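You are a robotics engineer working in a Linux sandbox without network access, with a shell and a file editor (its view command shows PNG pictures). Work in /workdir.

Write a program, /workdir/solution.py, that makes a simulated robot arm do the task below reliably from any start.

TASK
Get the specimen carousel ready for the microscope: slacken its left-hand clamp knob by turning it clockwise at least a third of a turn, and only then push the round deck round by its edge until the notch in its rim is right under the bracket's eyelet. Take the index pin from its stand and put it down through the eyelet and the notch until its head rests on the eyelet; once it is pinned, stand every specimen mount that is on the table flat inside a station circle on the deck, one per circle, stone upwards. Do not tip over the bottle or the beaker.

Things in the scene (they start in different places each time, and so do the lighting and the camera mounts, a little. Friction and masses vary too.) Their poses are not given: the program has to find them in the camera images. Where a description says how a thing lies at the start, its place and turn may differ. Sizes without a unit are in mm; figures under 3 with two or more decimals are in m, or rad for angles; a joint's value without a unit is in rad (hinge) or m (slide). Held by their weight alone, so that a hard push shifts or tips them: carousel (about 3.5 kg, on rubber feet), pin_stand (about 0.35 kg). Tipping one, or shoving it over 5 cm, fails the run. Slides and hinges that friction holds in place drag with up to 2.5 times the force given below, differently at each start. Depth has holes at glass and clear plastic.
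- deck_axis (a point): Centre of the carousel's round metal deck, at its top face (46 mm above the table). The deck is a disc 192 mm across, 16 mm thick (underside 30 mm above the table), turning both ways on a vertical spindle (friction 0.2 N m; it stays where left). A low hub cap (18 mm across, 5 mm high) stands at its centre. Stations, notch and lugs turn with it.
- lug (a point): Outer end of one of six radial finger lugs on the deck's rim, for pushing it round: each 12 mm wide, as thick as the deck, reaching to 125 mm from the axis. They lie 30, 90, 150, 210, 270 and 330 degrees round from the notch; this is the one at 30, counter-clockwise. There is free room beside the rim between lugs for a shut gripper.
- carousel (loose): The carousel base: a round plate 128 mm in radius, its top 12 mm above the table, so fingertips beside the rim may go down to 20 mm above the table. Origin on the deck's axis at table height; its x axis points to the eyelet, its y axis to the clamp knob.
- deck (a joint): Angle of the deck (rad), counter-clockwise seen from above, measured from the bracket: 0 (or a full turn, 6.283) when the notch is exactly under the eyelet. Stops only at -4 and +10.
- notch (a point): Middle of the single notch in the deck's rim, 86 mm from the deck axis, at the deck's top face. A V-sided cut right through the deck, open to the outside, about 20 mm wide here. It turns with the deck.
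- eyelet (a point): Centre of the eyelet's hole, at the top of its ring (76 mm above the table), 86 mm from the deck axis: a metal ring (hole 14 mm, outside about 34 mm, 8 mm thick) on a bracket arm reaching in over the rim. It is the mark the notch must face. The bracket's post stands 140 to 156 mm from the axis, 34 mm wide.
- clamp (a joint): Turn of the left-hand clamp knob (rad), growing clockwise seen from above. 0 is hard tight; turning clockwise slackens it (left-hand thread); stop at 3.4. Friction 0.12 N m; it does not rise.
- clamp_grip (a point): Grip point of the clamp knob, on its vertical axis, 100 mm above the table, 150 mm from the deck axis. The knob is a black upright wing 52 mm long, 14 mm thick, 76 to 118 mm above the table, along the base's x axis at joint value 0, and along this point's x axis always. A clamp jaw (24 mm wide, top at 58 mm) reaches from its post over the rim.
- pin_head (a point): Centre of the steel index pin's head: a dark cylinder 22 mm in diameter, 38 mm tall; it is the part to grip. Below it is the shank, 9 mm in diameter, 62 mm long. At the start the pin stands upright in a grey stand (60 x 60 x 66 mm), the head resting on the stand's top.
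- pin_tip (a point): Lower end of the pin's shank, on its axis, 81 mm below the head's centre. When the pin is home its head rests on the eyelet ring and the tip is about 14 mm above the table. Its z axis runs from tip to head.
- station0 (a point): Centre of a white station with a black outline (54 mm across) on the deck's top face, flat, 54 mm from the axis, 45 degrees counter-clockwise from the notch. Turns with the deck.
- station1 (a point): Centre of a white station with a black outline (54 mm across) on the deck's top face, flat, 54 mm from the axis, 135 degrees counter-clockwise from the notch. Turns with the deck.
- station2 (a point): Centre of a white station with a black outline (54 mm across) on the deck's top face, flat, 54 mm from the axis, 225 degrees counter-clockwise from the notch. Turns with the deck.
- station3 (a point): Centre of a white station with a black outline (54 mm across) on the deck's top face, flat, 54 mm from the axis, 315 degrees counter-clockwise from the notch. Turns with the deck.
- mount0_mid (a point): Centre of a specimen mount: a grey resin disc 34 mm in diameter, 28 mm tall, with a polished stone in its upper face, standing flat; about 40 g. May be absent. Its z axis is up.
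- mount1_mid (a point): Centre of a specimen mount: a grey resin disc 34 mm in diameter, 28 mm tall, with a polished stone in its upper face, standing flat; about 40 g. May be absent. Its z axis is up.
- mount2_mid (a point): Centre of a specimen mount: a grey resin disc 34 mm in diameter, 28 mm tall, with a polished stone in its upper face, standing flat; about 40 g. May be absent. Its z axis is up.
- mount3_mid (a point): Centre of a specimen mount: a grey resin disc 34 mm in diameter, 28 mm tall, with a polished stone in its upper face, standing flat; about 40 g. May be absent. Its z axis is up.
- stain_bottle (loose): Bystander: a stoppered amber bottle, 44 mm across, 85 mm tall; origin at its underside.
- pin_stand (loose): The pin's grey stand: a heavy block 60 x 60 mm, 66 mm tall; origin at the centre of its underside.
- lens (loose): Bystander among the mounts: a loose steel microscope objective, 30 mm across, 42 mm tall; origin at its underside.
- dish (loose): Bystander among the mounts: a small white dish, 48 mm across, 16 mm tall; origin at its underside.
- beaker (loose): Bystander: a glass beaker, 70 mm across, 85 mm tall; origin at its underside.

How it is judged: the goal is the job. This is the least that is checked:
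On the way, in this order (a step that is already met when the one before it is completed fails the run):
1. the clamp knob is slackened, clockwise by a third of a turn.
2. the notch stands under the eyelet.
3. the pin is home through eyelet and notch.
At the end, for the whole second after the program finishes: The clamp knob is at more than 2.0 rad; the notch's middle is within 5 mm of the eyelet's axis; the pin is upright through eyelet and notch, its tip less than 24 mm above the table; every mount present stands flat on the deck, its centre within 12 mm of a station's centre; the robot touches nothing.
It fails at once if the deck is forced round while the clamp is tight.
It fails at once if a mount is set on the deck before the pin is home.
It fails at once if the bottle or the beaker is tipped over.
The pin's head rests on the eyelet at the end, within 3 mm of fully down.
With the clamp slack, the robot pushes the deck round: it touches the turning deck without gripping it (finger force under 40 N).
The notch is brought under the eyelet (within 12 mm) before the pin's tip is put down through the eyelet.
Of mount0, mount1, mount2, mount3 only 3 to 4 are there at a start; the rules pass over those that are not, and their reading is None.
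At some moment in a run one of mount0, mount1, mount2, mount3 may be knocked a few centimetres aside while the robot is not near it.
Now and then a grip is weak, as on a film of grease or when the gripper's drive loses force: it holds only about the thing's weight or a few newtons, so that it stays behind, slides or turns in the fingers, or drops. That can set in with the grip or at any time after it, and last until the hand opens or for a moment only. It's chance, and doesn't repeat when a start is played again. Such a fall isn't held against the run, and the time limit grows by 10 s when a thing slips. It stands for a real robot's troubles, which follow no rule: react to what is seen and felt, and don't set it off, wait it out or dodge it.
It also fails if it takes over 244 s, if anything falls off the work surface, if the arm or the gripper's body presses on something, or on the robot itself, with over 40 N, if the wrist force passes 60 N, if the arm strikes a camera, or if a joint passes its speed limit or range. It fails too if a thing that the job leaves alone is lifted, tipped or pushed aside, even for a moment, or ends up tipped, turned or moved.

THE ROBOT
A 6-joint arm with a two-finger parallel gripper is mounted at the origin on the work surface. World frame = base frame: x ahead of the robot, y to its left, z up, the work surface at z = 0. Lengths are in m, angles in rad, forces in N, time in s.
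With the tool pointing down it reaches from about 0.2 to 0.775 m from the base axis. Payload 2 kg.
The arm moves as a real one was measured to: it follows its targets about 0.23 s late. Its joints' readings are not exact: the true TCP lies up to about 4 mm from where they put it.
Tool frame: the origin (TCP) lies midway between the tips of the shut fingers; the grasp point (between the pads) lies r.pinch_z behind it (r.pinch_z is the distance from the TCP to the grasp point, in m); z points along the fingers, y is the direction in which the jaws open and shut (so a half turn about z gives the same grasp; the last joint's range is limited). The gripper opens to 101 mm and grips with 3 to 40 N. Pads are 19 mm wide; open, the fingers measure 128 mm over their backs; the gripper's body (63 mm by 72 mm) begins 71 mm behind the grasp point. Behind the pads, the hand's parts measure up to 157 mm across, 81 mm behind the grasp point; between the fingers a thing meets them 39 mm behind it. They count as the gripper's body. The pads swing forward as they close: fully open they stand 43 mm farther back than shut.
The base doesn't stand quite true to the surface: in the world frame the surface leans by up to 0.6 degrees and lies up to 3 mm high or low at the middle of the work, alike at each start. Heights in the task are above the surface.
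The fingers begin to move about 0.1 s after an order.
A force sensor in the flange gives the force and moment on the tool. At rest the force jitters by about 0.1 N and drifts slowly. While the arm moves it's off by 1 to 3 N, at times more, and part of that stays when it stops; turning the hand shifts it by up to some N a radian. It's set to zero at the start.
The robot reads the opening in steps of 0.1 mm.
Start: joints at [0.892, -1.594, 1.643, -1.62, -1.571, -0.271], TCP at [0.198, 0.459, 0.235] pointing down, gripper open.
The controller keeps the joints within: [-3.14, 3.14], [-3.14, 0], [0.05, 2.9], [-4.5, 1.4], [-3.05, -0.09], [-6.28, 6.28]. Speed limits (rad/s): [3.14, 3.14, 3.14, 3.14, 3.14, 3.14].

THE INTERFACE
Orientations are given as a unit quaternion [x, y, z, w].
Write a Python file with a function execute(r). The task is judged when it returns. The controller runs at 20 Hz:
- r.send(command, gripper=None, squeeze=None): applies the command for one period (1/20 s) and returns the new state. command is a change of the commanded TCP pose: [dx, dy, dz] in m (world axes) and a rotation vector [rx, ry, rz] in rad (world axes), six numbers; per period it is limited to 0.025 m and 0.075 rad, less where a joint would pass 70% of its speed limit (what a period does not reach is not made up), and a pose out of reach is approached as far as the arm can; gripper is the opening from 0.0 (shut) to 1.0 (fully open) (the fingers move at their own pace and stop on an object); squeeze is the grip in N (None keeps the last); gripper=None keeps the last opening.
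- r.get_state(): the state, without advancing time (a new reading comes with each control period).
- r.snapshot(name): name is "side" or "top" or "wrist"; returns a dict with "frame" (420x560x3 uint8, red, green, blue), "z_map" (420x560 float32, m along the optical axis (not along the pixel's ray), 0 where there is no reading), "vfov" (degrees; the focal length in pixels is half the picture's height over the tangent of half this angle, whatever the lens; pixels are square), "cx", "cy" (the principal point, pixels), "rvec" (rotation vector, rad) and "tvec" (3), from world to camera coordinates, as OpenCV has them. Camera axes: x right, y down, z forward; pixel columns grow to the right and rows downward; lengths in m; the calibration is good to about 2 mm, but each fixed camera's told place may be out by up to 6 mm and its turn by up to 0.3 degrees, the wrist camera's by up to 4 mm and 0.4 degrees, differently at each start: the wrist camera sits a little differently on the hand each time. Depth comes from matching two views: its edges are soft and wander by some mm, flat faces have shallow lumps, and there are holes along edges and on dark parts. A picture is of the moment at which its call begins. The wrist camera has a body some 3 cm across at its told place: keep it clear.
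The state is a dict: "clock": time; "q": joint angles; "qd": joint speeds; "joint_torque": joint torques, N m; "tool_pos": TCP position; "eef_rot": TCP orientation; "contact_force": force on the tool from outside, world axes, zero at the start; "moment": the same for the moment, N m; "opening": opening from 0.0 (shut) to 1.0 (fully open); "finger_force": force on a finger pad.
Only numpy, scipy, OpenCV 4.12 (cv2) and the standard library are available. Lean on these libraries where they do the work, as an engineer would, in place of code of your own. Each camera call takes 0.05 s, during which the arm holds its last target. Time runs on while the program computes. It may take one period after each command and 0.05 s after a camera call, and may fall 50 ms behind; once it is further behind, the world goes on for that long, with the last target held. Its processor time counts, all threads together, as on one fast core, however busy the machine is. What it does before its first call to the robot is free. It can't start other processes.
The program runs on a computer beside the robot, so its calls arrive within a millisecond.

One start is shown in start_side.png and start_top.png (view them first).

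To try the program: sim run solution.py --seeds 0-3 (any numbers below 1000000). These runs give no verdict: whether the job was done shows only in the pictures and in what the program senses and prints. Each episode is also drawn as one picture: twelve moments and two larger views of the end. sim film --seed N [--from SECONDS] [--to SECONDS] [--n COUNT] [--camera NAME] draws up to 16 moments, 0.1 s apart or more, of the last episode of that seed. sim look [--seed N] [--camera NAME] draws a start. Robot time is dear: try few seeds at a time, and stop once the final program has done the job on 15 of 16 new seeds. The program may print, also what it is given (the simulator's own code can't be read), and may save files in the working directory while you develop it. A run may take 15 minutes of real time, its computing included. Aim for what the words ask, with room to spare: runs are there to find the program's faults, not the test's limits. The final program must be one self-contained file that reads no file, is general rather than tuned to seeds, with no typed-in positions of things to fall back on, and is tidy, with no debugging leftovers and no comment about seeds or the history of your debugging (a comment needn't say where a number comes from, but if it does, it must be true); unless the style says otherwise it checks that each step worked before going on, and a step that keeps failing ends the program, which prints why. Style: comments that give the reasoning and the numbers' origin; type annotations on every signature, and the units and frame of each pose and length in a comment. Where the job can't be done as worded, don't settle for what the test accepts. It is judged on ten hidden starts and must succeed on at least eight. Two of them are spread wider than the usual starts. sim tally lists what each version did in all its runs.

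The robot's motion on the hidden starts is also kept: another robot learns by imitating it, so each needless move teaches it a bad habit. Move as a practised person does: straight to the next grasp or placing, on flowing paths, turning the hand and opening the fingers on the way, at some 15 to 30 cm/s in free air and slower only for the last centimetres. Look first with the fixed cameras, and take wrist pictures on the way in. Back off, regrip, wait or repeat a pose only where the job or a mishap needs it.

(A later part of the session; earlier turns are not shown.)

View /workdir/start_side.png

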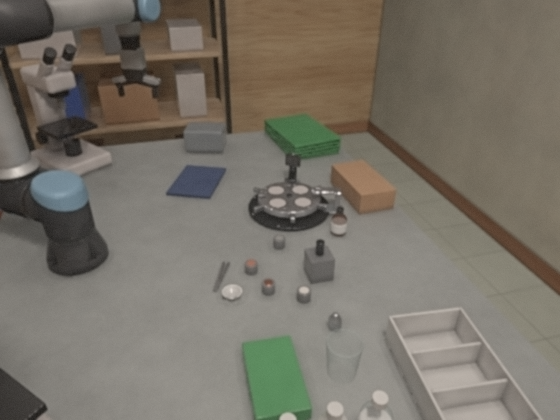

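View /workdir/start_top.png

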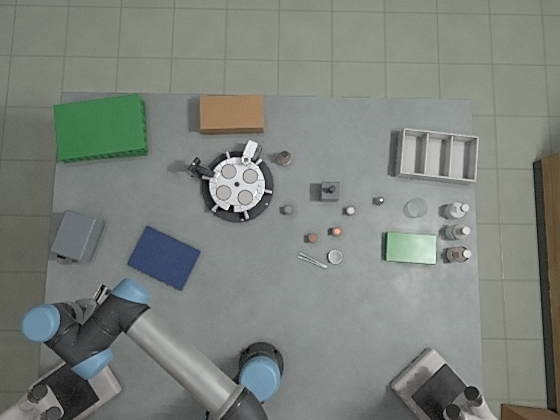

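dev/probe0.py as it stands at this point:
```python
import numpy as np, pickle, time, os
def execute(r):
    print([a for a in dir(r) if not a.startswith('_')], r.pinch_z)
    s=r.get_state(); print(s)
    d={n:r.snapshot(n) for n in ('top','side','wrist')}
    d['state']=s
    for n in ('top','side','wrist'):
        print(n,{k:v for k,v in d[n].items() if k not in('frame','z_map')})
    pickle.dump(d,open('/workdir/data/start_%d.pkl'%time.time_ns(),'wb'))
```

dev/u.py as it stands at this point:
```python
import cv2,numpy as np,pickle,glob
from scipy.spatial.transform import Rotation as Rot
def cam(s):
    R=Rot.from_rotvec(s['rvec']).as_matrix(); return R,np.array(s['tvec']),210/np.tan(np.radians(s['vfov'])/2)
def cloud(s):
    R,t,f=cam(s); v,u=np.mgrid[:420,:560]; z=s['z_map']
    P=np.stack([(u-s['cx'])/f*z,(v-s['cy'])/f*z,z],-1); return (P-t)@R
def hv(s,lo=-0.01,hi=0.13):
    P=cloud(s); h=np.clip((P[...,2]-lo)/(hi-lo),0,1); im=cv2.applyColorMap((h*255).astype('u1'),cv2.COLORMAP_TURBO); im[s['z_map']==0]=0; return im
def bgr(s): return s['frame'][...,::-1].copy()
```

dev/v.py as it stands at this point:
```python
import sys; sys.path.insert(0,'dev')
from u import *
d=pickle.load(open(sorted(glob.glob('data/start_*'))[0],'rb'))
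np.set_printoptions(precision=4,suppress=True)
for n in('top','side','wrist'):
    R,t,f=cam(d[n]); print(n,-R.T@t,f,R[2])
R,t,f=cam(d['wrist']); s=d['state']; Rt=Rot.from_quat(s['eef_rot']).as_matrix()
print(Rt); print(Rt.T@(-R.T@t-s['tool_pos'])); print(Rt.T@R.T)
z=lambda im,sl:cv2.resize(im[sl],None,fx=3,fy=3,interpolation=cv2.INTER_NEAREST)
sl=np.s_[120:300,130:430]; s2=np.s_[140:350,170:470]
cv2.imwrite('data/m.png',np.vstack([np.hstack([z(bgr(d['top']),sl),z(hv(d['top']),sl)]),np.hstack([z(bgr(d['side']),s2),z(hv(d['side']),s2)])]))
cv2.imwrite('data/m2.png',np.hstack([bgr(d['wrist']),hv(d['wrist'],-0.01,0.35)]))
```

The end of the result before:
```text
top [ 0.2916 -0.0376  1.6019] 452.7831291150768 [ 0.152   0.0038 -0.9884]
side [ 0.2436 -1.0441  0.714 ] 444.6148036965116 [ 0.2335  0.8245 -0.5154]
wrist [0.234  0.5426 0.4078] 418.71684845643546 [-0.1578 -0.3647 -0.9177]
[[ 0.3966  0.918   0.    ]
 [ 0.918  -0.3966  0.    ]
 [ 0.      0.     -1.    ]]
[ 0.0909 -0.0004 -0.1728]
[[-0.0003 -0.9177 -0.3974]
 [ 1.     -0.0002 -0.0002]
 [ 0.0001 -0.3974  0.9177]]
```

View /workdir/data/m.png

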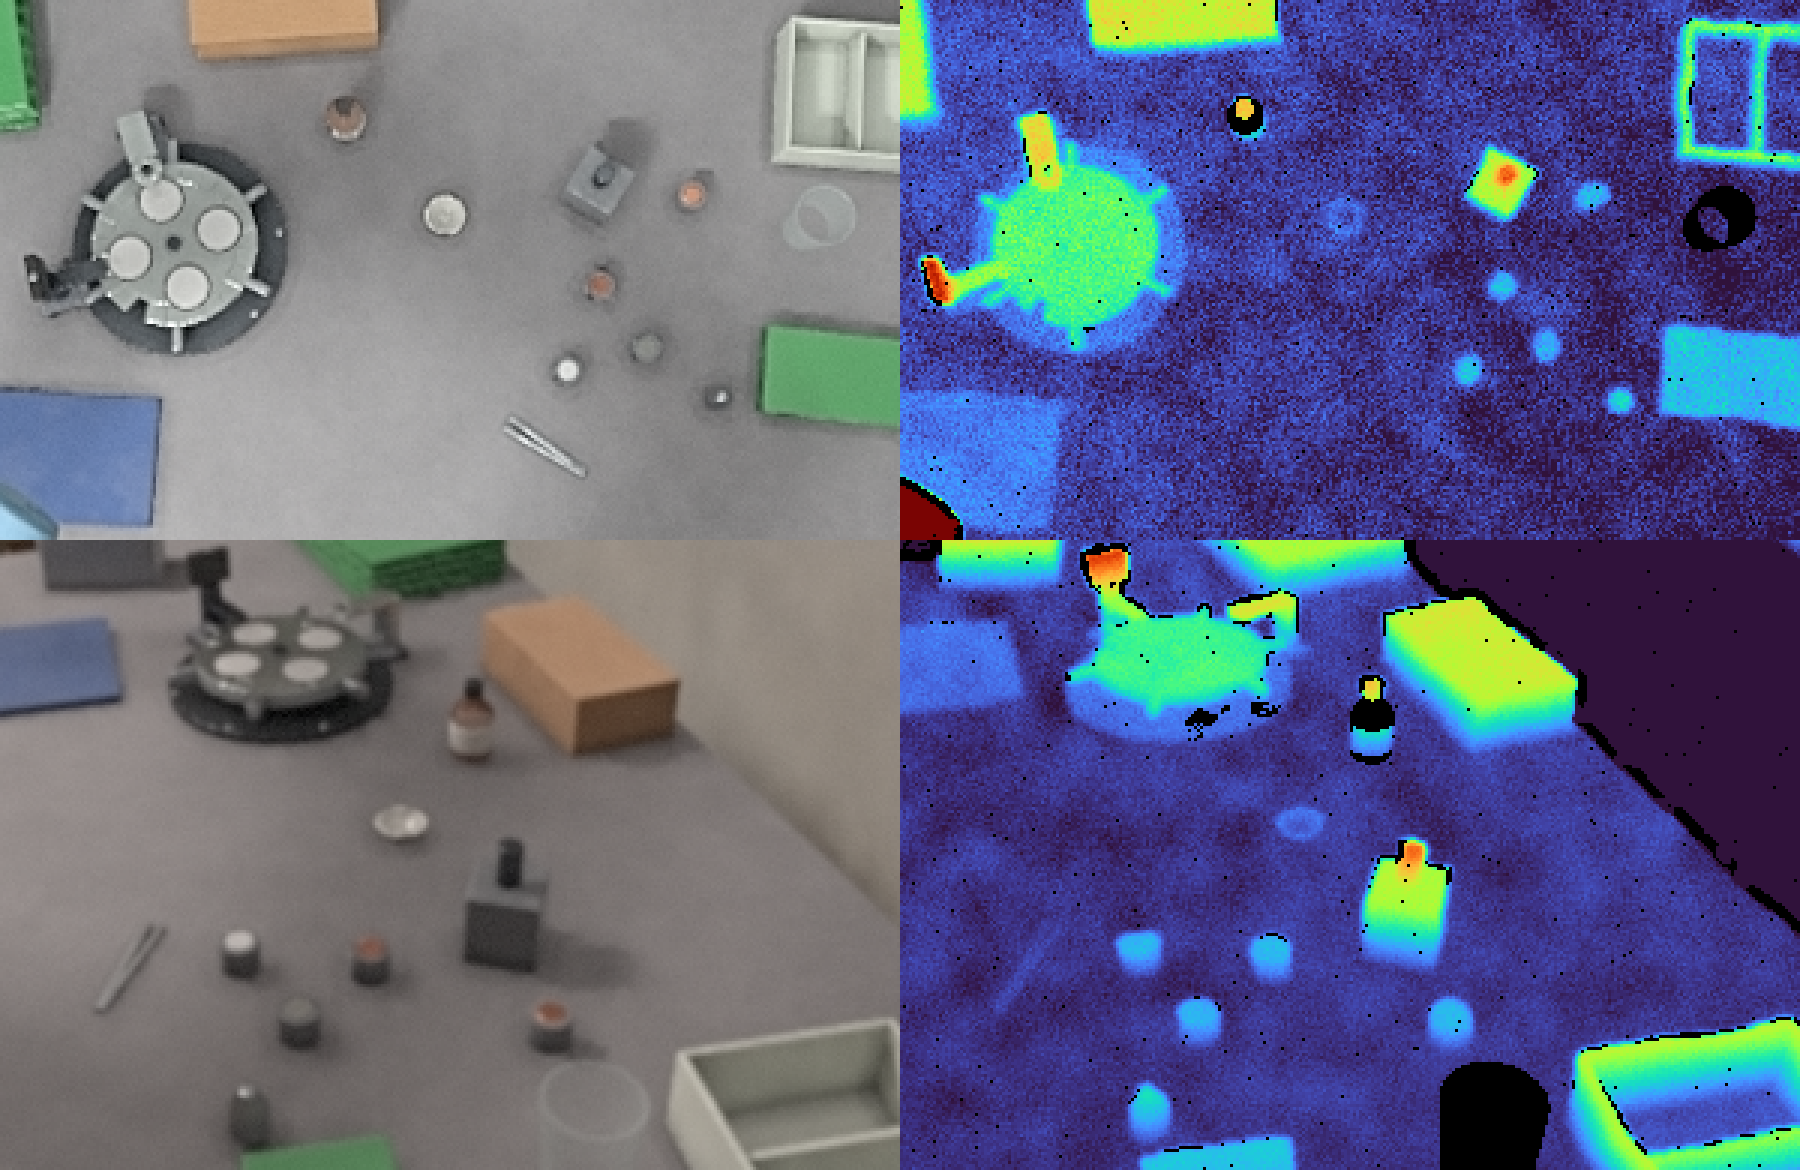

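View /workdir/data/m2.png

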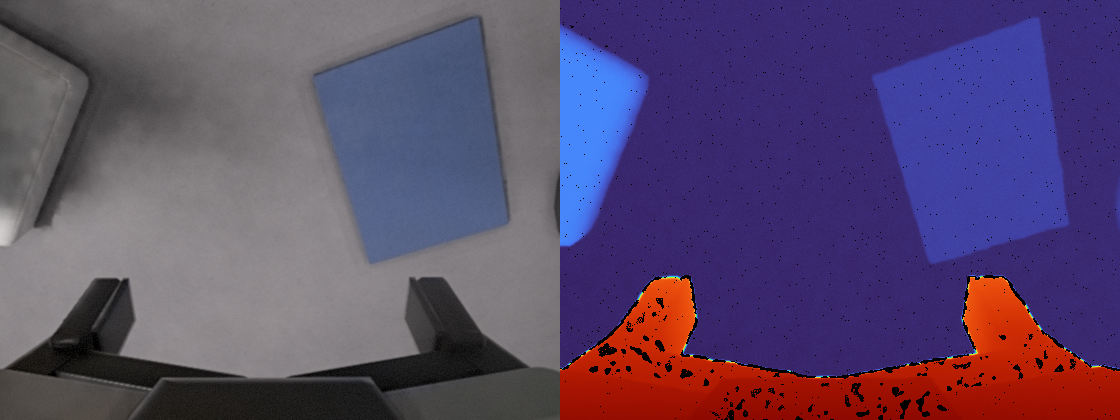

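```bash
cd /workdir; cat > dev/probe1.py <<'E'
import numpy as np, pickle, time, cv2
from scipy.spatial.transform import Rotation as Rot
def cloud(s):
    R=Rot.from_rotvec(s['rvec']).as_matrix(); f=210/np.tan(np.radians(s['vfov'])/2); v,u=np.mgrid[:420,:560]; z=s['z_map']
    return (np.stack([(u-s['cx'])/f*z,(v-s['cy'])/f*z,z],-1)-s['tvec'])@R
def execute(r):
    D=[];L=[]
    def snap(n,tag):
        st=r.get_state(); s=r.snapshot(n); s['state']=st; s['name']=n; s['tag']=tag; D.append(s); return s
    P=cloud(snap('top','start')); snap('side','start'); snap('wrist','start')
    m=((P[...,2]>.036)&(P[...,2]<.06)).astype('f4')
    b=cv2.GaussianBlur(m,(0,0),14); b[(P[...,0]<.35)|(abs(P[...,1])>.35)]=0
    c=P[np.unravel_index(b.argmax(),b.shape)][:2]; print(c)
    m=((P[...,2]>.058)&(P[...,2]<.11)&(P[...,1]<-.05)&(P[...,1]>-.4)&(P[...,0]<.68)&(P[...,0]>.4)).astype('f4')
    b=cv2.GaussianBlur(m,(0,0),5); p=P[np.unravel_index(b.argmax(),b.shape)][:2]; print(p)
    s=r.get_state(); R=Rot.from_quat(s['eef_rot']).as_matrix()
    cur=np.r_[s['tool_pos'],np.arctan2(R[1,0],R[0,0])]
    def go(t,T,g=None,shots=()):
        nonlocal cur
        t=np.array(t,float);n=int(T*20);a=cur.copy()
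        for i in range(1,n+9):
            u=min(i/n,1);u=u*u*(3-2*u);x=a+(t-a)*u;d=x-cur;cur=x
            s=r.send([*d[:3],0,0,d[3]],gripper=g,squeeze=10);L.append((cur.copy(),s))
            if i in shots: snap('wrist','moving')
        snap('wrist','rest')
    go([c[0],c[1]+.15,.19,0],2.2,.5,(25,35))
    go([c[0],c[1],.19,0],1.0,.34,(12,))
    go([c[0],c[1],.19,-np.pi/2],1.8,.22)
    go([c[0],c[1],.19,-np.pi],1.8,0)
    go([c[0]+.086,c[1],.16,-np.pi/2],1.8,.7)
    snap('top','mid');snap('side','mid')
    go([p[0],p[1],.17,-np.pi/2],2,.5,(30,))
    go([p[0]-.12,p[1],.15,-np.pi/2],1,.6)
    snap('top','mid');snap('side','mid')
    pickle.dump((D,L),open('/workdir/data/p1_%d.pkl'%time.time_ns(),'wb'))
E
sim run dev/probe1.py --seeds 2; sim run dev/probe0.py --seeds 3-12 | grep -c ran
cat > dev/v.py <<'E'
import sys; sys.path.insert(0,'dev')
from u import *
D,L=pickle.load(open(sorted(glob.glob('data/p1_*'))[-1],'rb'))
W=[s for s in D if s['name']=='wrist']
ims=[bgr(s) for s in W]; print(len(ims))
cv2.imwrite('data/m.png',np.vstack([np.hstack(ims[i:i+3]) for i in range(0,12,3)]))
ims=[hv(s) for s in W]
cv2.imwrite('data/m2.png',np.vstack([np.hstack(ims[i:i+3]) for i in range(0,12,3)]))
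E
python3 dev/v.py
```

View /workdir/data/m.png

View /workdir/data/m2.png

```text
seed 2: ran (16.6 s)
  peaks (forces smoothed over 0.04 s; joint_speed as a share of its limit): {'wrist_N': 0.78, 'joint_speed': 0.41}
  printed:
    [0.55618321 0.19062449]
    [ 0.64895155 -0.18204637]
seed 2 drawn, picture: /workdir/pics/film_3_2.png
1 run
10
12
```

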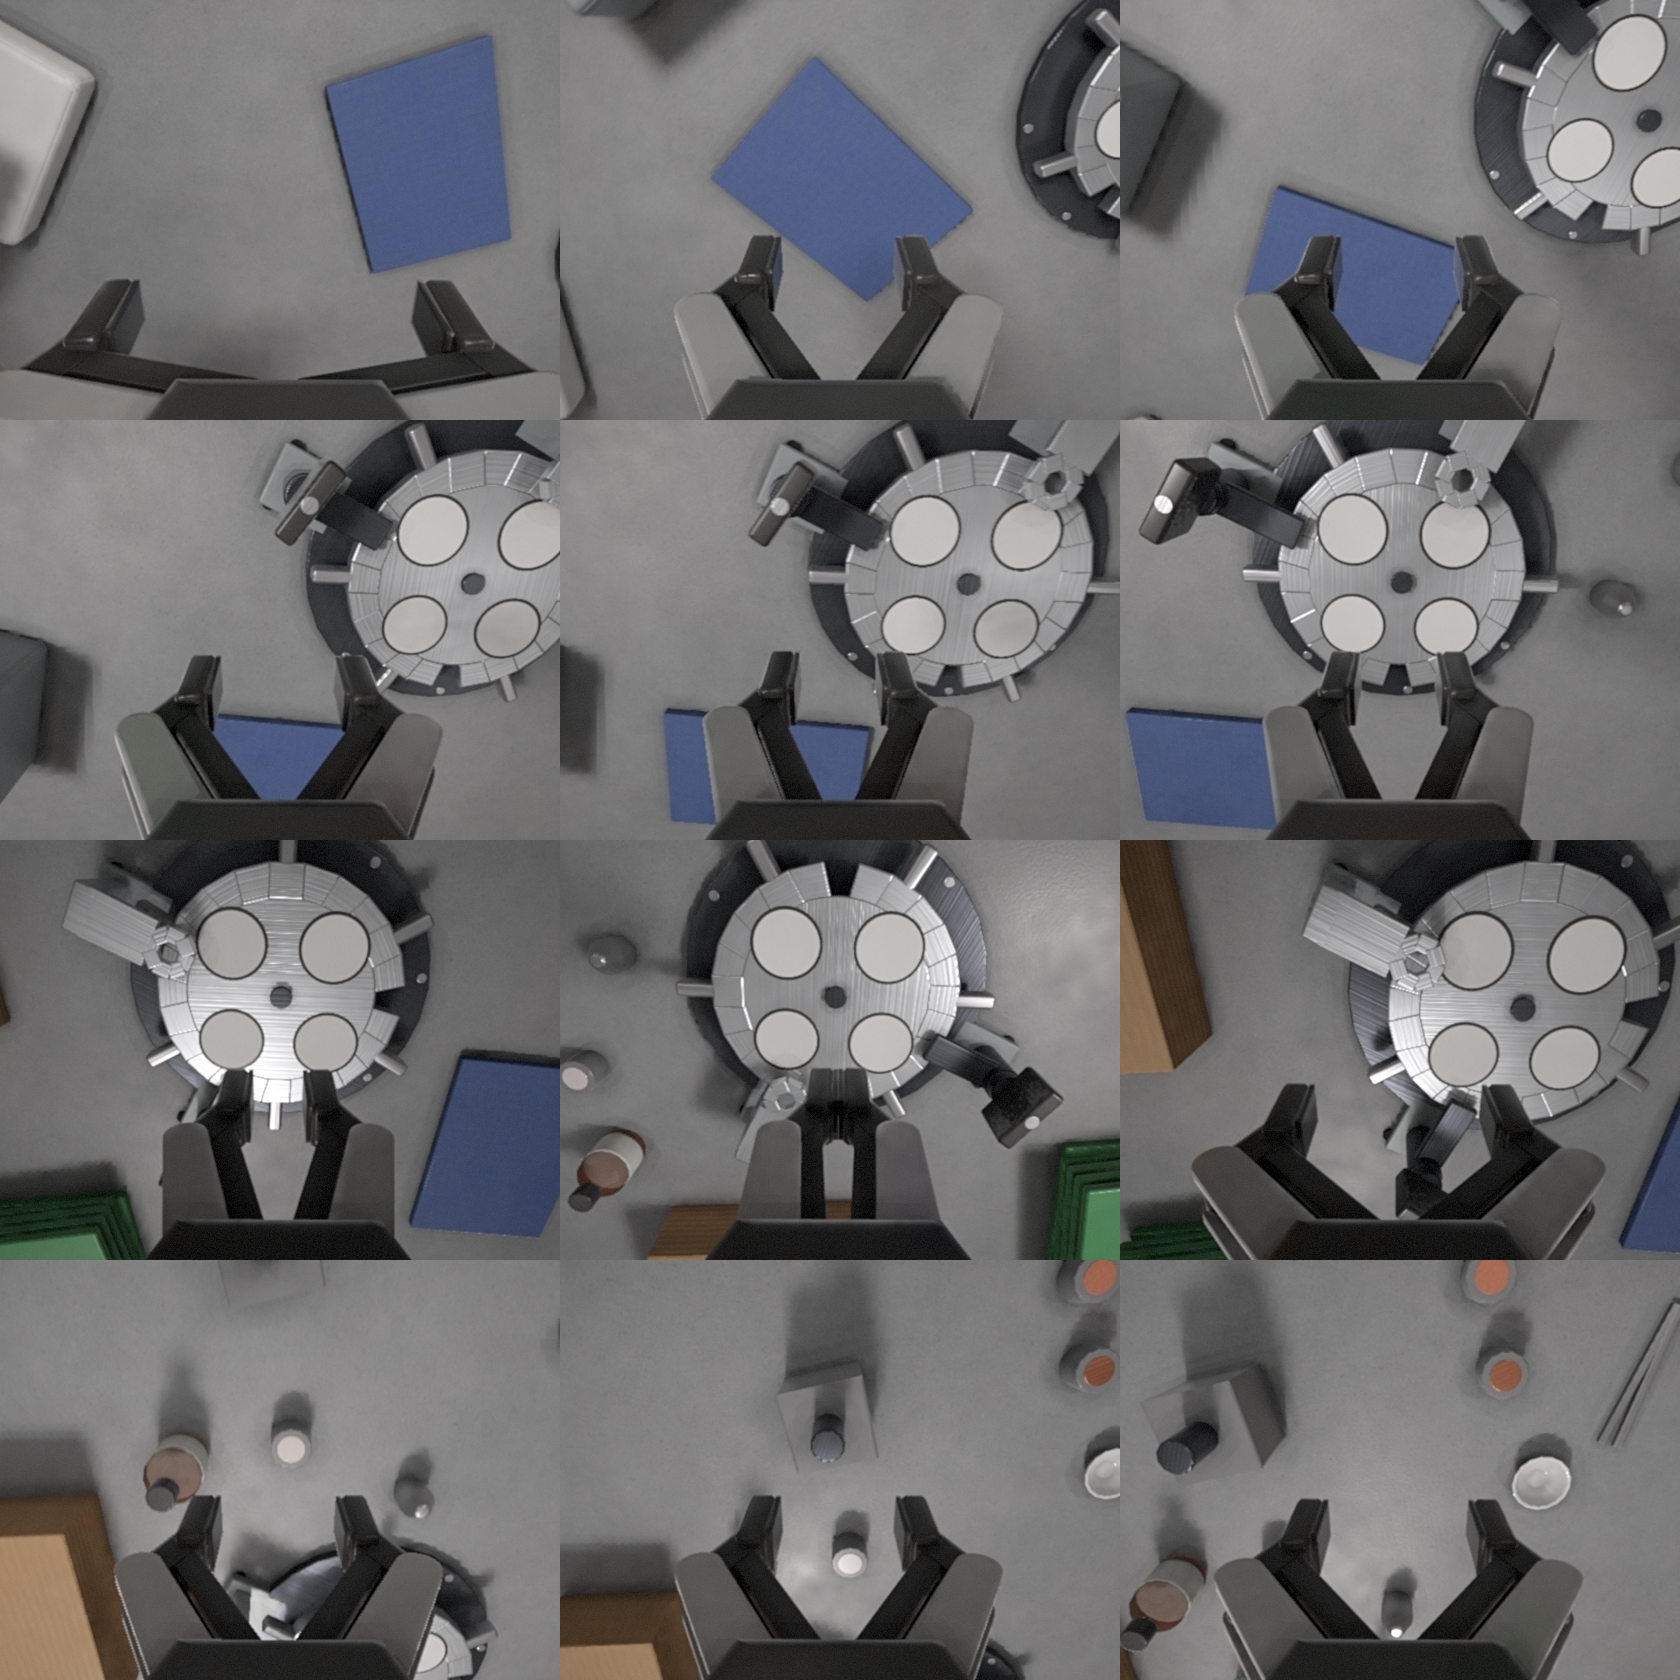

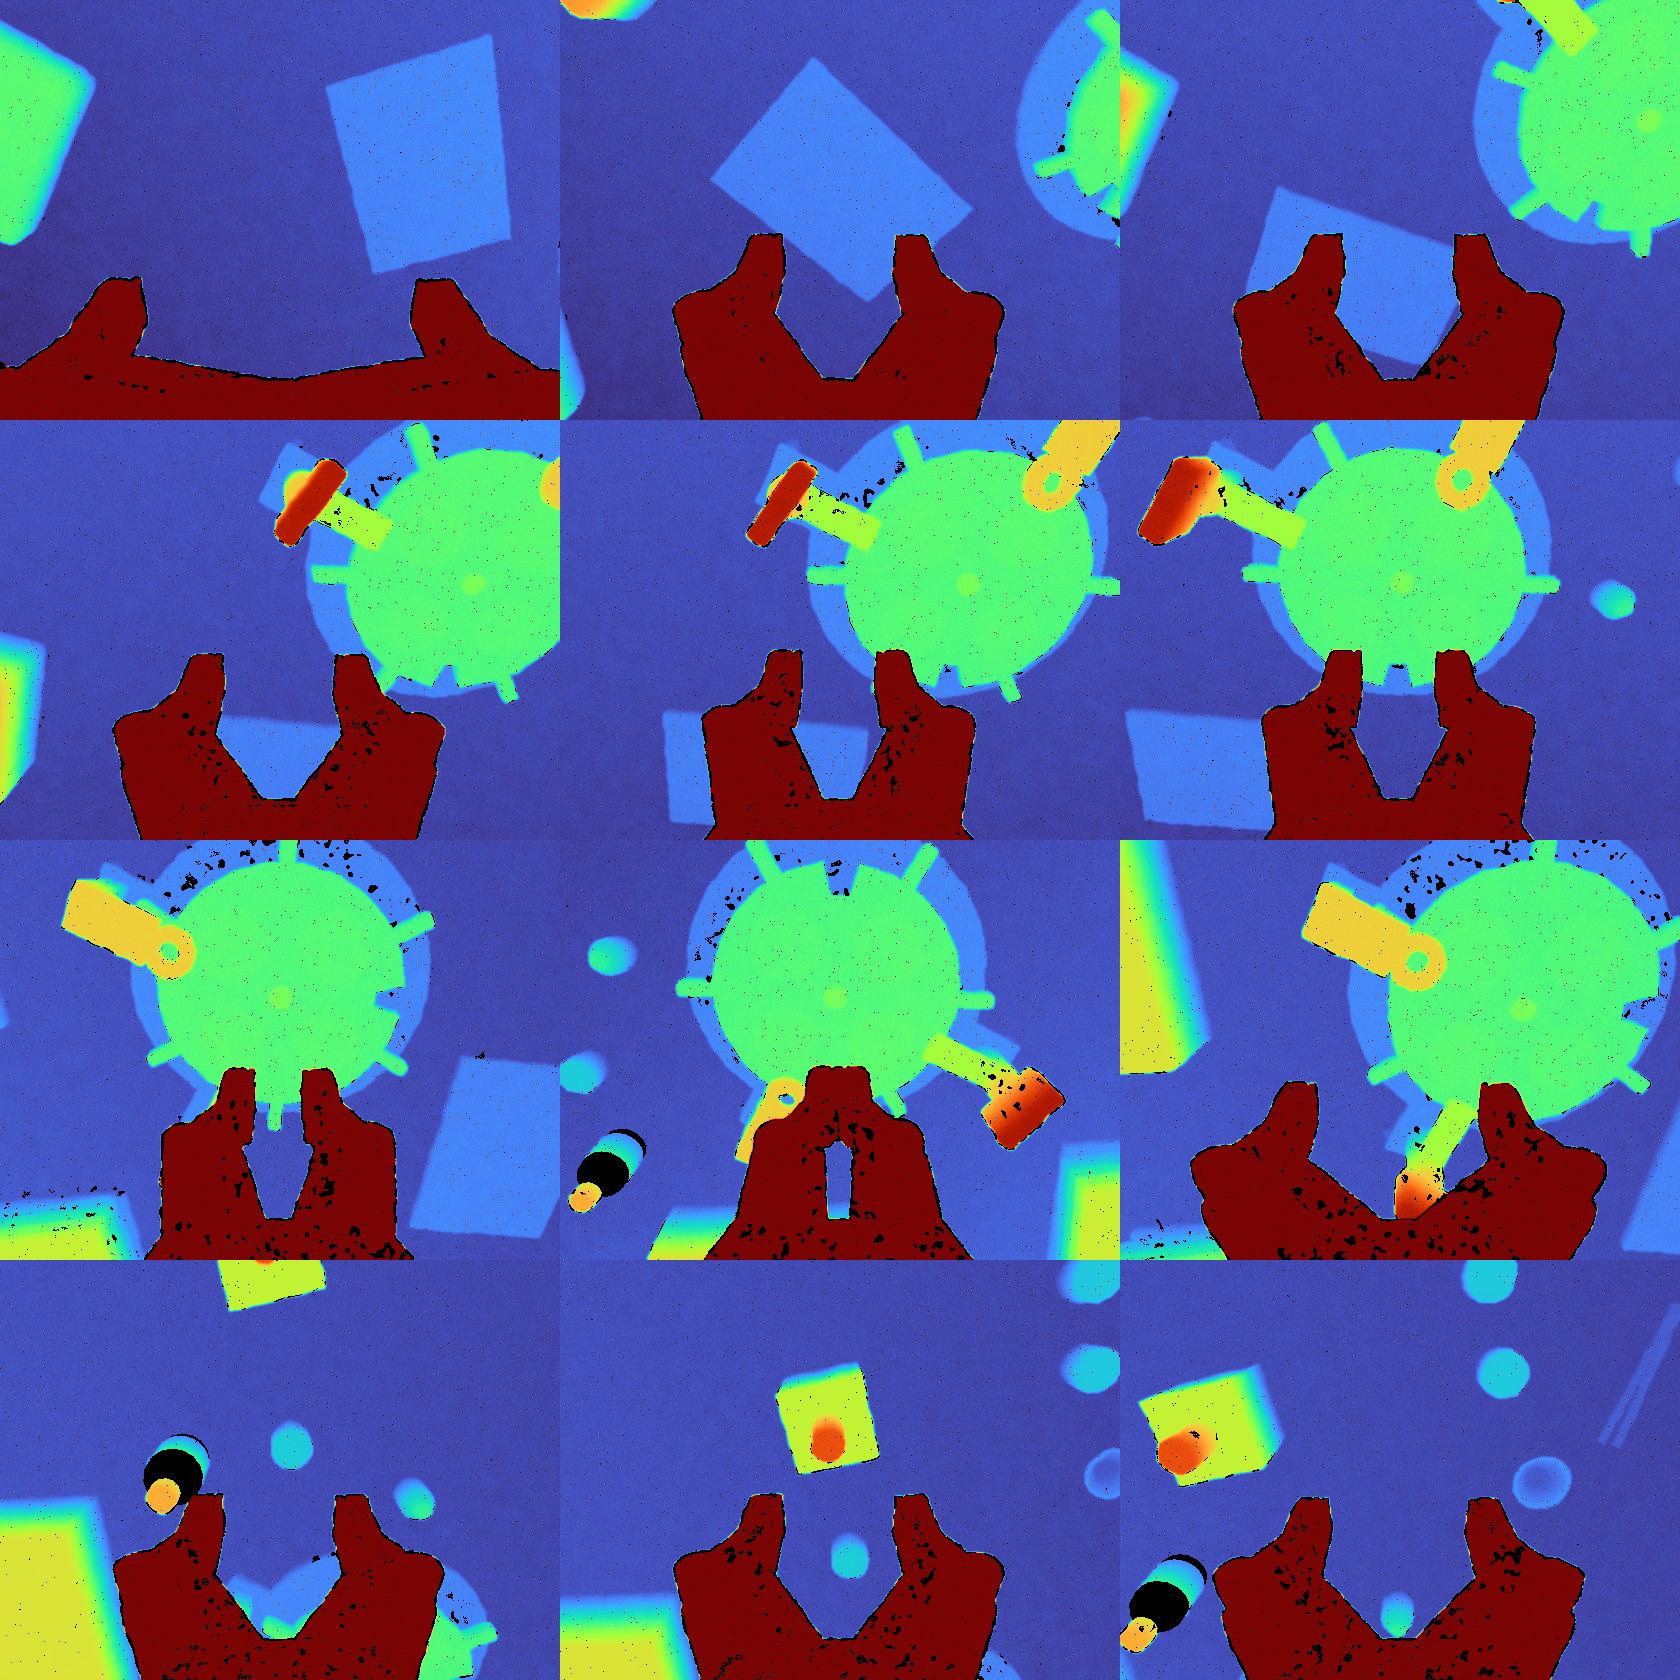

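```bash
cd /workdir; cat > dev/v2.py <<'E'
import sys; sys.path.insert(0,'dev')
from u import *
from scipy.optimize import least_squares
from scipy.ndimage import map_coordinates
np.set_printoptions(precision=2,suppress=True,linewidth=160)
D,L=pickle.load(open(sorted(glob.glob('data/p1_*'))[-1],'rb'))
W=[s for s in D if s['name']=='wrist']
ims=[]
for s in W:
    st=s['state']; Rt=Rot.from_quat(st['eef_rot']).as_matrix(); R,t,f=cam(s)
    P=cloud(s); T=(P-st['tool_pos'])@Rt
    ok=(s['z_map']>0)
    tab=ok&(abs(P[...,2])<.007); A=np.c_[P[tab][:,:2]-[.55,0],np.ones(tab.sum())]; pl=np.linalg.lstsq(A,P[tab][:,2],rcond=None)[0]
    dk=ok&(abs(P[...,2]-.047)<.005)
    print(s['tag'],'open %.1f'%(st['opening']*101),'cam',Rt.T@(-R.T@t-st['tool_pos'])*1e3,'plane',pl*1e3,'res %.2f'%((A@pl-P[tab][:,2]).std()*1e3),'tcp',st['tool_pos']*1e3)
    if s['tag']=='rest':
        m=ok&(s['z_map']<.2)&(T[...,2]<.004); Q=T[m]*1e3
        im=np.zeros((330,560,3),'u1'); c=cv2.applyColorMap((np.clip((Q[:,0]+10)/50,0,1)*255).astype('u1')[:,None],cv2.COLORMAP_TURBO)[:,0]
        u=np.clip((Q[:,1]*3+280).astype(int),0,559); v=np.clip((-Q[:,2]*3+20).astype(int),0,329); im[v,u]=c
        for k in range(0,110,10): im[20+3*k,::4]=90
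        for k in range(-90,91,10): im[::4,280+3*k]=90
        cv2.putText(im,'%.1f'%(st['opening']*101),(5,15),0,.5,(255,255,255)); ims.append(im)
ims.append(ims[0]*0)
cv2.imwrite('data/m.png',np.vstack([np.hstack(ims[i:i+3]) for i in range(0,6,3)]))
# station fit
for s in D:
    R,t,f=cam(s); g=cv2.GaussianBlur(cv2.cvtColor(s['frame'],cv2.COLOR_RGB2GRAY).astype('f4'),(0,0),1.0)
    P=cloud(s); 
    dk=(s['z_map']>0)&(abs(P[...,2]-.047)<.008)&(np.hypot(P[...,0]-.556,P[...,1]-.19)<.08)
    if dk.sum()<4000 or s['name']!='wrist': continue
    z=np.median(P[dk][:,2])
    a=np.linspace(0,2*np.pi,60,endpoint=False)
    def cost(x,rr=.026):
        c=x[2]+np.pi/4+np.arange(4)[:,None]*np.pi/2
        X=np.stack([x[0]+.054*np.cos(c)+rr*np.cos(a),x[1]+.054*np.sin(c)+rr*np.sin(a),np.full((4,60),x[3])],-1).reshape(-1,3)@R.T+t
        return map_coordinates(g,[X[:,1]/X[:,2]*f+s['cy'],X[:,0]/X[:,2]*f+s['cx']],order=1,mode='nearest').mean()
    from scipy.optimize import minimize
    best=min(([.556+i*.002,.19+j*.002,np.pi+k*.03,z] for i in range(-7,8) for j in range(-7,8) for k in range(-3,4)),key=cost)
    sc=np.array([.001,.001,.02,.001,.0005])
    o=minimize(lambda x:cost((np.r_[best,.0265]+x*sc)[:4],.0265+x[4]*sc[4]),np.zeros(5),method='Nelder-Mead',options=dict(initial_simplex=np.r_[np.zeros((1,5)),np.eye(5)],xatol=.01))
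    print(s['tag'],'depth z %.1f'%(z*1e3),(np.r_[best,.0265]+o.x*sc)*1e3,o.fun)
c=np.array([l[0] for l in L]); p=np.array([l[1]['tool_pos'] for l in L]); F=np.array([l[1]['contact_force'] for l in L])
for i in range(0,82,2): print(i,L[i][1]['clock'].__round__(2),c[i,:3]*1e3,p[i]*1e3,F[i],'%.1f'%(L[i][1]['opening']*101),L[i][1]['finger_force'])
print(F[::10]); print([ (round(l[1]['opening']*101,1),round(l[1]['finger_force'],1)) for l in L[122:140]])
E
python3 dev/v2.py
```

View /workdir/data/m.png

View /workdir/pics/film_3_2.png

```text
start open 101.0 cam [  90.87   -0.37 -172.84] plane [10.34  2.28  3.21] res 0.92 tcp [198.28 459.   234.99]
moving open 50.5 cam [  90.88   -0.37 -172.84] plane [9.27 0.43 2.7 ] res 0.92 tcp [360.28 406.54 214.86]
moving open 50.5 cam [  90.87   -0.37 -172.84] plane [ 8.39 -0.18  2.14] res 0.90 tcp [475.61 368.08 200.43]
rest open 50.5 cam [  90.88   -0.36 -172.84] plane [ 7.8  -0.28  1.78] res 0.87 tcp [555.66 340.79 190.04]
moving open 34.3 cam [  90.88   -0.37 -172.84] plane [ 7.77 -0.64  1.78] res 0.88 tcp [556.66 289.64 190.1 ]
rest open 34.3 cam [  90.88   -0.37 -172.83] plane [ 7.75 -0.78  1.77] res 0.93 tcp [556.22 191.5  190.02]
rest open 22.2 cam [  90.87   -0.37 -172.84] plane [5.33 3.42 0.96] res 0.90 tcp [556.18 190.63 190.  ]
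rest open -0.0 cam [  90.88   -0.37 -172.84] plane [9.66 5.57 0.48] res 0.85 tcp [556.18 190.63 190.  ]
rest open 70.7 cam [  90.87   -0.37 -172.84] plane [5.04 3.24 0.8 ] res 0.92 tcp [641.99 190.62 160.05]
moving open 50.5 cam [  90.87   -0.37 -172.84] plane [5.48 2.26 0.96] res 0.82 tcp [647.89 -70.29 167.02]
rest open 50.5 cam [  90.87   -0.37 -172.84] plane [5.13 1.24 0.81] res 0.88 tcp [ 648.94 -181.42  169.97]
rest open 60.5 cam [  90.87   -0.37 -172.84] plane [4.31 0.87 1.07] res 1.03 tcp [ 529.7  -182.08  150.18]
moving depth z 48.7 [ 550.69  186.9  3096.74   47.26   26.13] 111.36272430419922
rest depth z 48.4 [ 550.28  188.76 3100.14   47.89   25.85] 97.63924407958984
moving depth z 48.3 [ 550.73  187.79 3100.31   48.     25.95] 97.70144653320312
rest depth z 48.3 [ 551.33  187.93 3102.22   47.5    25.99] 94.6954574584961
rest depth z 48.2 [ 553.26  191.08 3102.14   48.54   25.58] 94.93484497070312
rest depth z 48.1 [ 556.6   189.48 3100.76   48.28   25.91] 93.10269927978516
rest depth z 47.8 [ 553.06  191.75 3103.09   47.41   25.8 ] 84.43274688720703
0 0.2 [198.83 458.81 234.93] [198.28 459.   234.99] [-0.17 -0.2  -0.33] 101.0 0.0
2 0.3 [203.05 457.42 234.39] [198.52 458.92 234.98] [-0.21 -0.06 -0.14] 98.4 0.0
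4 0.4 [211.1  454.76 233.38] [200.17 458.39 234.78] [-0.61  0.07 -0.37] 90.3 0.0
6 0.5 [222.58 450.96 231.94] [204.48 457.   234.25] [-0.68 -0.24 -0.11] 78.9 0.0
8 0.6 [237.08 446.16 230.12] [211.95 454.59 233.32] [-1.23  0.37 -0.21] 64.5 0.0
10 0.7 [254.21 440.5  227.96] [222.6  451.17 231.98] [0.66 0.58 0.52] 50.8 0.0
12 0.8 [273.55 434.1  225.53] [236.26 446.8  230.26] [-1.15 -0.09  1.85] 50.5 0.0
14 0.9 [294.71 427.1  222.87] [252.54 441.57 228.23] [ 0.23 -1.32  0.69] 50.5 0.0
16 1.0 [317.28 419.64 220.03] [271.11 435.58 225.93] [-0.64  0.62  1.44] 50.5 0.0
18 1.1 [340.86 411.84 217.07] [291.57 428.97 223.38] [-0.24 -0.63  0.7 ] 50.5 0.0
20 1.2 [365.04 403.84 214.03] [313.52 421.84 220.66] [-2.18 -0.71 -0.27] 50.5 0.0
22 1.3 [389.43 395.78 210.96] [336.55 414.32 217.8 ] [-0.39 -2.57 -0.61] 50.5 0.0
24 1.4 [413.61 387.78 207.92] [360.28 406.54 214.86] [ 0.65 -2.26 -2.18] 50.5 0.0
26 1.55 [437.19 379.98 204.96] [393.42 395.38 210.61] [-0.24  0.09 -1.14] 50.5 0.0
28 1.65 [459.76 372.52 202.12] [412.89 388.86 208.24] [-1.36 -0.36 -0.13] 50.5 0.0
30 1.75 [480.92 365.52 199.46] [433.73 382.   205.69] [-1.05 -1.84 -0.53] 50.5 0.0
32 1.85 [500.26 359.12 197.03] [455.   374.96 203.04] [-0.55 -0.4  -0.84] 50.5 0.0
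34 1.95 [517.39 353.46 194.88] [475.61 368.08 200.43] [-3.09 -0.58 -0.06] 50.5 0.0
36 2.1 [531.89 348.66 193.05] [501.88 359.11 196.97] [-0.41 -0.69 -0.74] 50.5 0.0
38 2.2 [543.37 344.86 191.61] [515.57 354.47 195.26] [-1.6   0.45 -0.87] 50.5 0.0
40 2.3 [551.42 342.2  190.6 ] [528.33 350.17 193.64] [ 0.02 -0.77  0.02] 50.5 0.0
42 2.4 [555.64 340.81 190.07] [539.2  346.47 192.21] [-2.14 -0.41  0.34] 50.5 0.0
44 2.5 [556.18 340.62 190.  ] [547.25 343.69 191.14] [-1.16 -0.99 -0.28] 50.5 0.0
46 2.6 [556.18 340.62 190.  ] [552.02 342.03 190.49] [-1.   -0.97  0.26] 50.5 0.0
48 2.7 [556.18 340.62 190.  ] [554.37 341.23 190.18] [-1.63 -1.21  0.46] 50.5 0.0
50 2.8 [556.18 340.62 190.  ] [555.39 340.88 190.07] [-1.5  -0.59 -0.14] 50.5 0.0
52 2.95 [556.18 339.54 190.  ] [555.96 340.7  190.02] [-1.55 -1.09  0.23] 50.5 0.0
54 3.05 [556.18 331.51 190.  ] [556.08 340.22 190.  ] [-1.29 -0.83  0.03] 45.4 0.0
56 3.15 [556.18 317.19 190.  ] [556.08 337.05 189.91] [-0.44 -0.23  0.38] 34.6 0.0
58 3.25 [556.18 298.36 190.  ] [556.21 329.19 189.96] [-1.63 -0.31  0.13] 34.3 0.0
60 3.35 [556.18 276.84 190.  ] [556.37 316.32 190.  ] [-0.16 -1.09  0.85] 34.3 0.0
62 3.45 [556.18 254.41 190.  ] [556.56 299.29 190.07] [-1.67  0.75  0.25] 34.3 0.0
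64 3.6 [556.18 232.89 190.  ] [556.8  269.65 190.15] [-1.44 -1.51  0.6 ] 34.3 0.0
66 3.7 [556.18 214.06 190.  ] [556.74 252.69 190.15] [-1.07 -1.43  0.52] 34.3 0.0
68 3.8 [556.18 199.74 190.  ] [556.71 235.44 190.13] [-0.89  0.41  1.41] 34.3 0.0
70 3.9 [556.18 191.71 190.  ] [556.67 219.01 190.11] [-1.57 -0.27  0.73] 34.3 0.0
72 4.0 [556.18 190.62 190.  ] [556.56 205.87 190.09] [-0.39  0.03 -0.04] 34.3 0.0
74 4.1 [556.18 190.62 190.  ] [556.43 197.75 190.08] [-0.93 -1.49 -0.05] 34.3 0.0
76 4.2 [556.18 190.62 190.  ] [556.31 193.77 190.05] [-1.63 -0.67  0.36] 34.3 0.0
78 4.3 [556.18 190.62 190.  ] [556.25 191.97 190.02] [-0.73 -0.75  0.03] 34.3 0.0
80 4.45 [556.18 190.62 190.  ] [556.2  191.   190.01] [-0.72 -0.29  0.34] 34.3 0.0
[[-0.17 -0.2  -0.33]
 [ 0.66  0.58  0.52]
 [-2.18 -0.71 -0.27]
 [-1.05 -1.84 -0.53]
 [ 0.02 -0.77  0.02]
 [-1.5  -0.59 -0.14]
 [-0.16 -1.09  0.85]
 [-1.57 -0.27  0.73]
 [-0.72 -0.29  0.34]
 [-1.54 -0.39 -0.6 ]
 [-2.17 -0.7  -0.3 ]
 [-2.79  0.39 -0.65]
 [-2.22  0.66  0.34]
 [-1.72  0.79 -0.  ]
 [-1.59  1.31 -0.18]
 [-1.57  1.89  0.99]
 [-0.63  1.24 -0.34]
 [-0.71  1.53 -0.04]
 [-0.8   1.65 -0.4 ]
 [-1.97  1.42  1.67]
 [-1.98  1.26 -0.5 ]
 [-2.45  0.4   0.25]
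 [-2.31  1.81 -0.09]
 [-1.24 -0.42  0.44]
 [-1.93 -0.7   1.42]
 [-2.27  1.98  0.63]
 [-2.13  0.74 -0.24]
 [-0.77  1.57 -0.22]
 [-3.27  0.33  0.05]]
[(22.2, 0.0), (22.2, 0.0), (22.2, 0.0), (22.2, 0.0), (17.2, 0.0), (10.8, 0.0), (4.5, 0.0), (0.3, 0.0), (0.0, 0.0), (-0.0, 0.0), (-0.0, 0.0), (-0.0, 0.0), (-0.0, 0.0), (-0.0, 0.0), (-0.0, 0.0), (-0.0, 0.0), (-0.0, 0.0), (-0.0, 0.0)]
```

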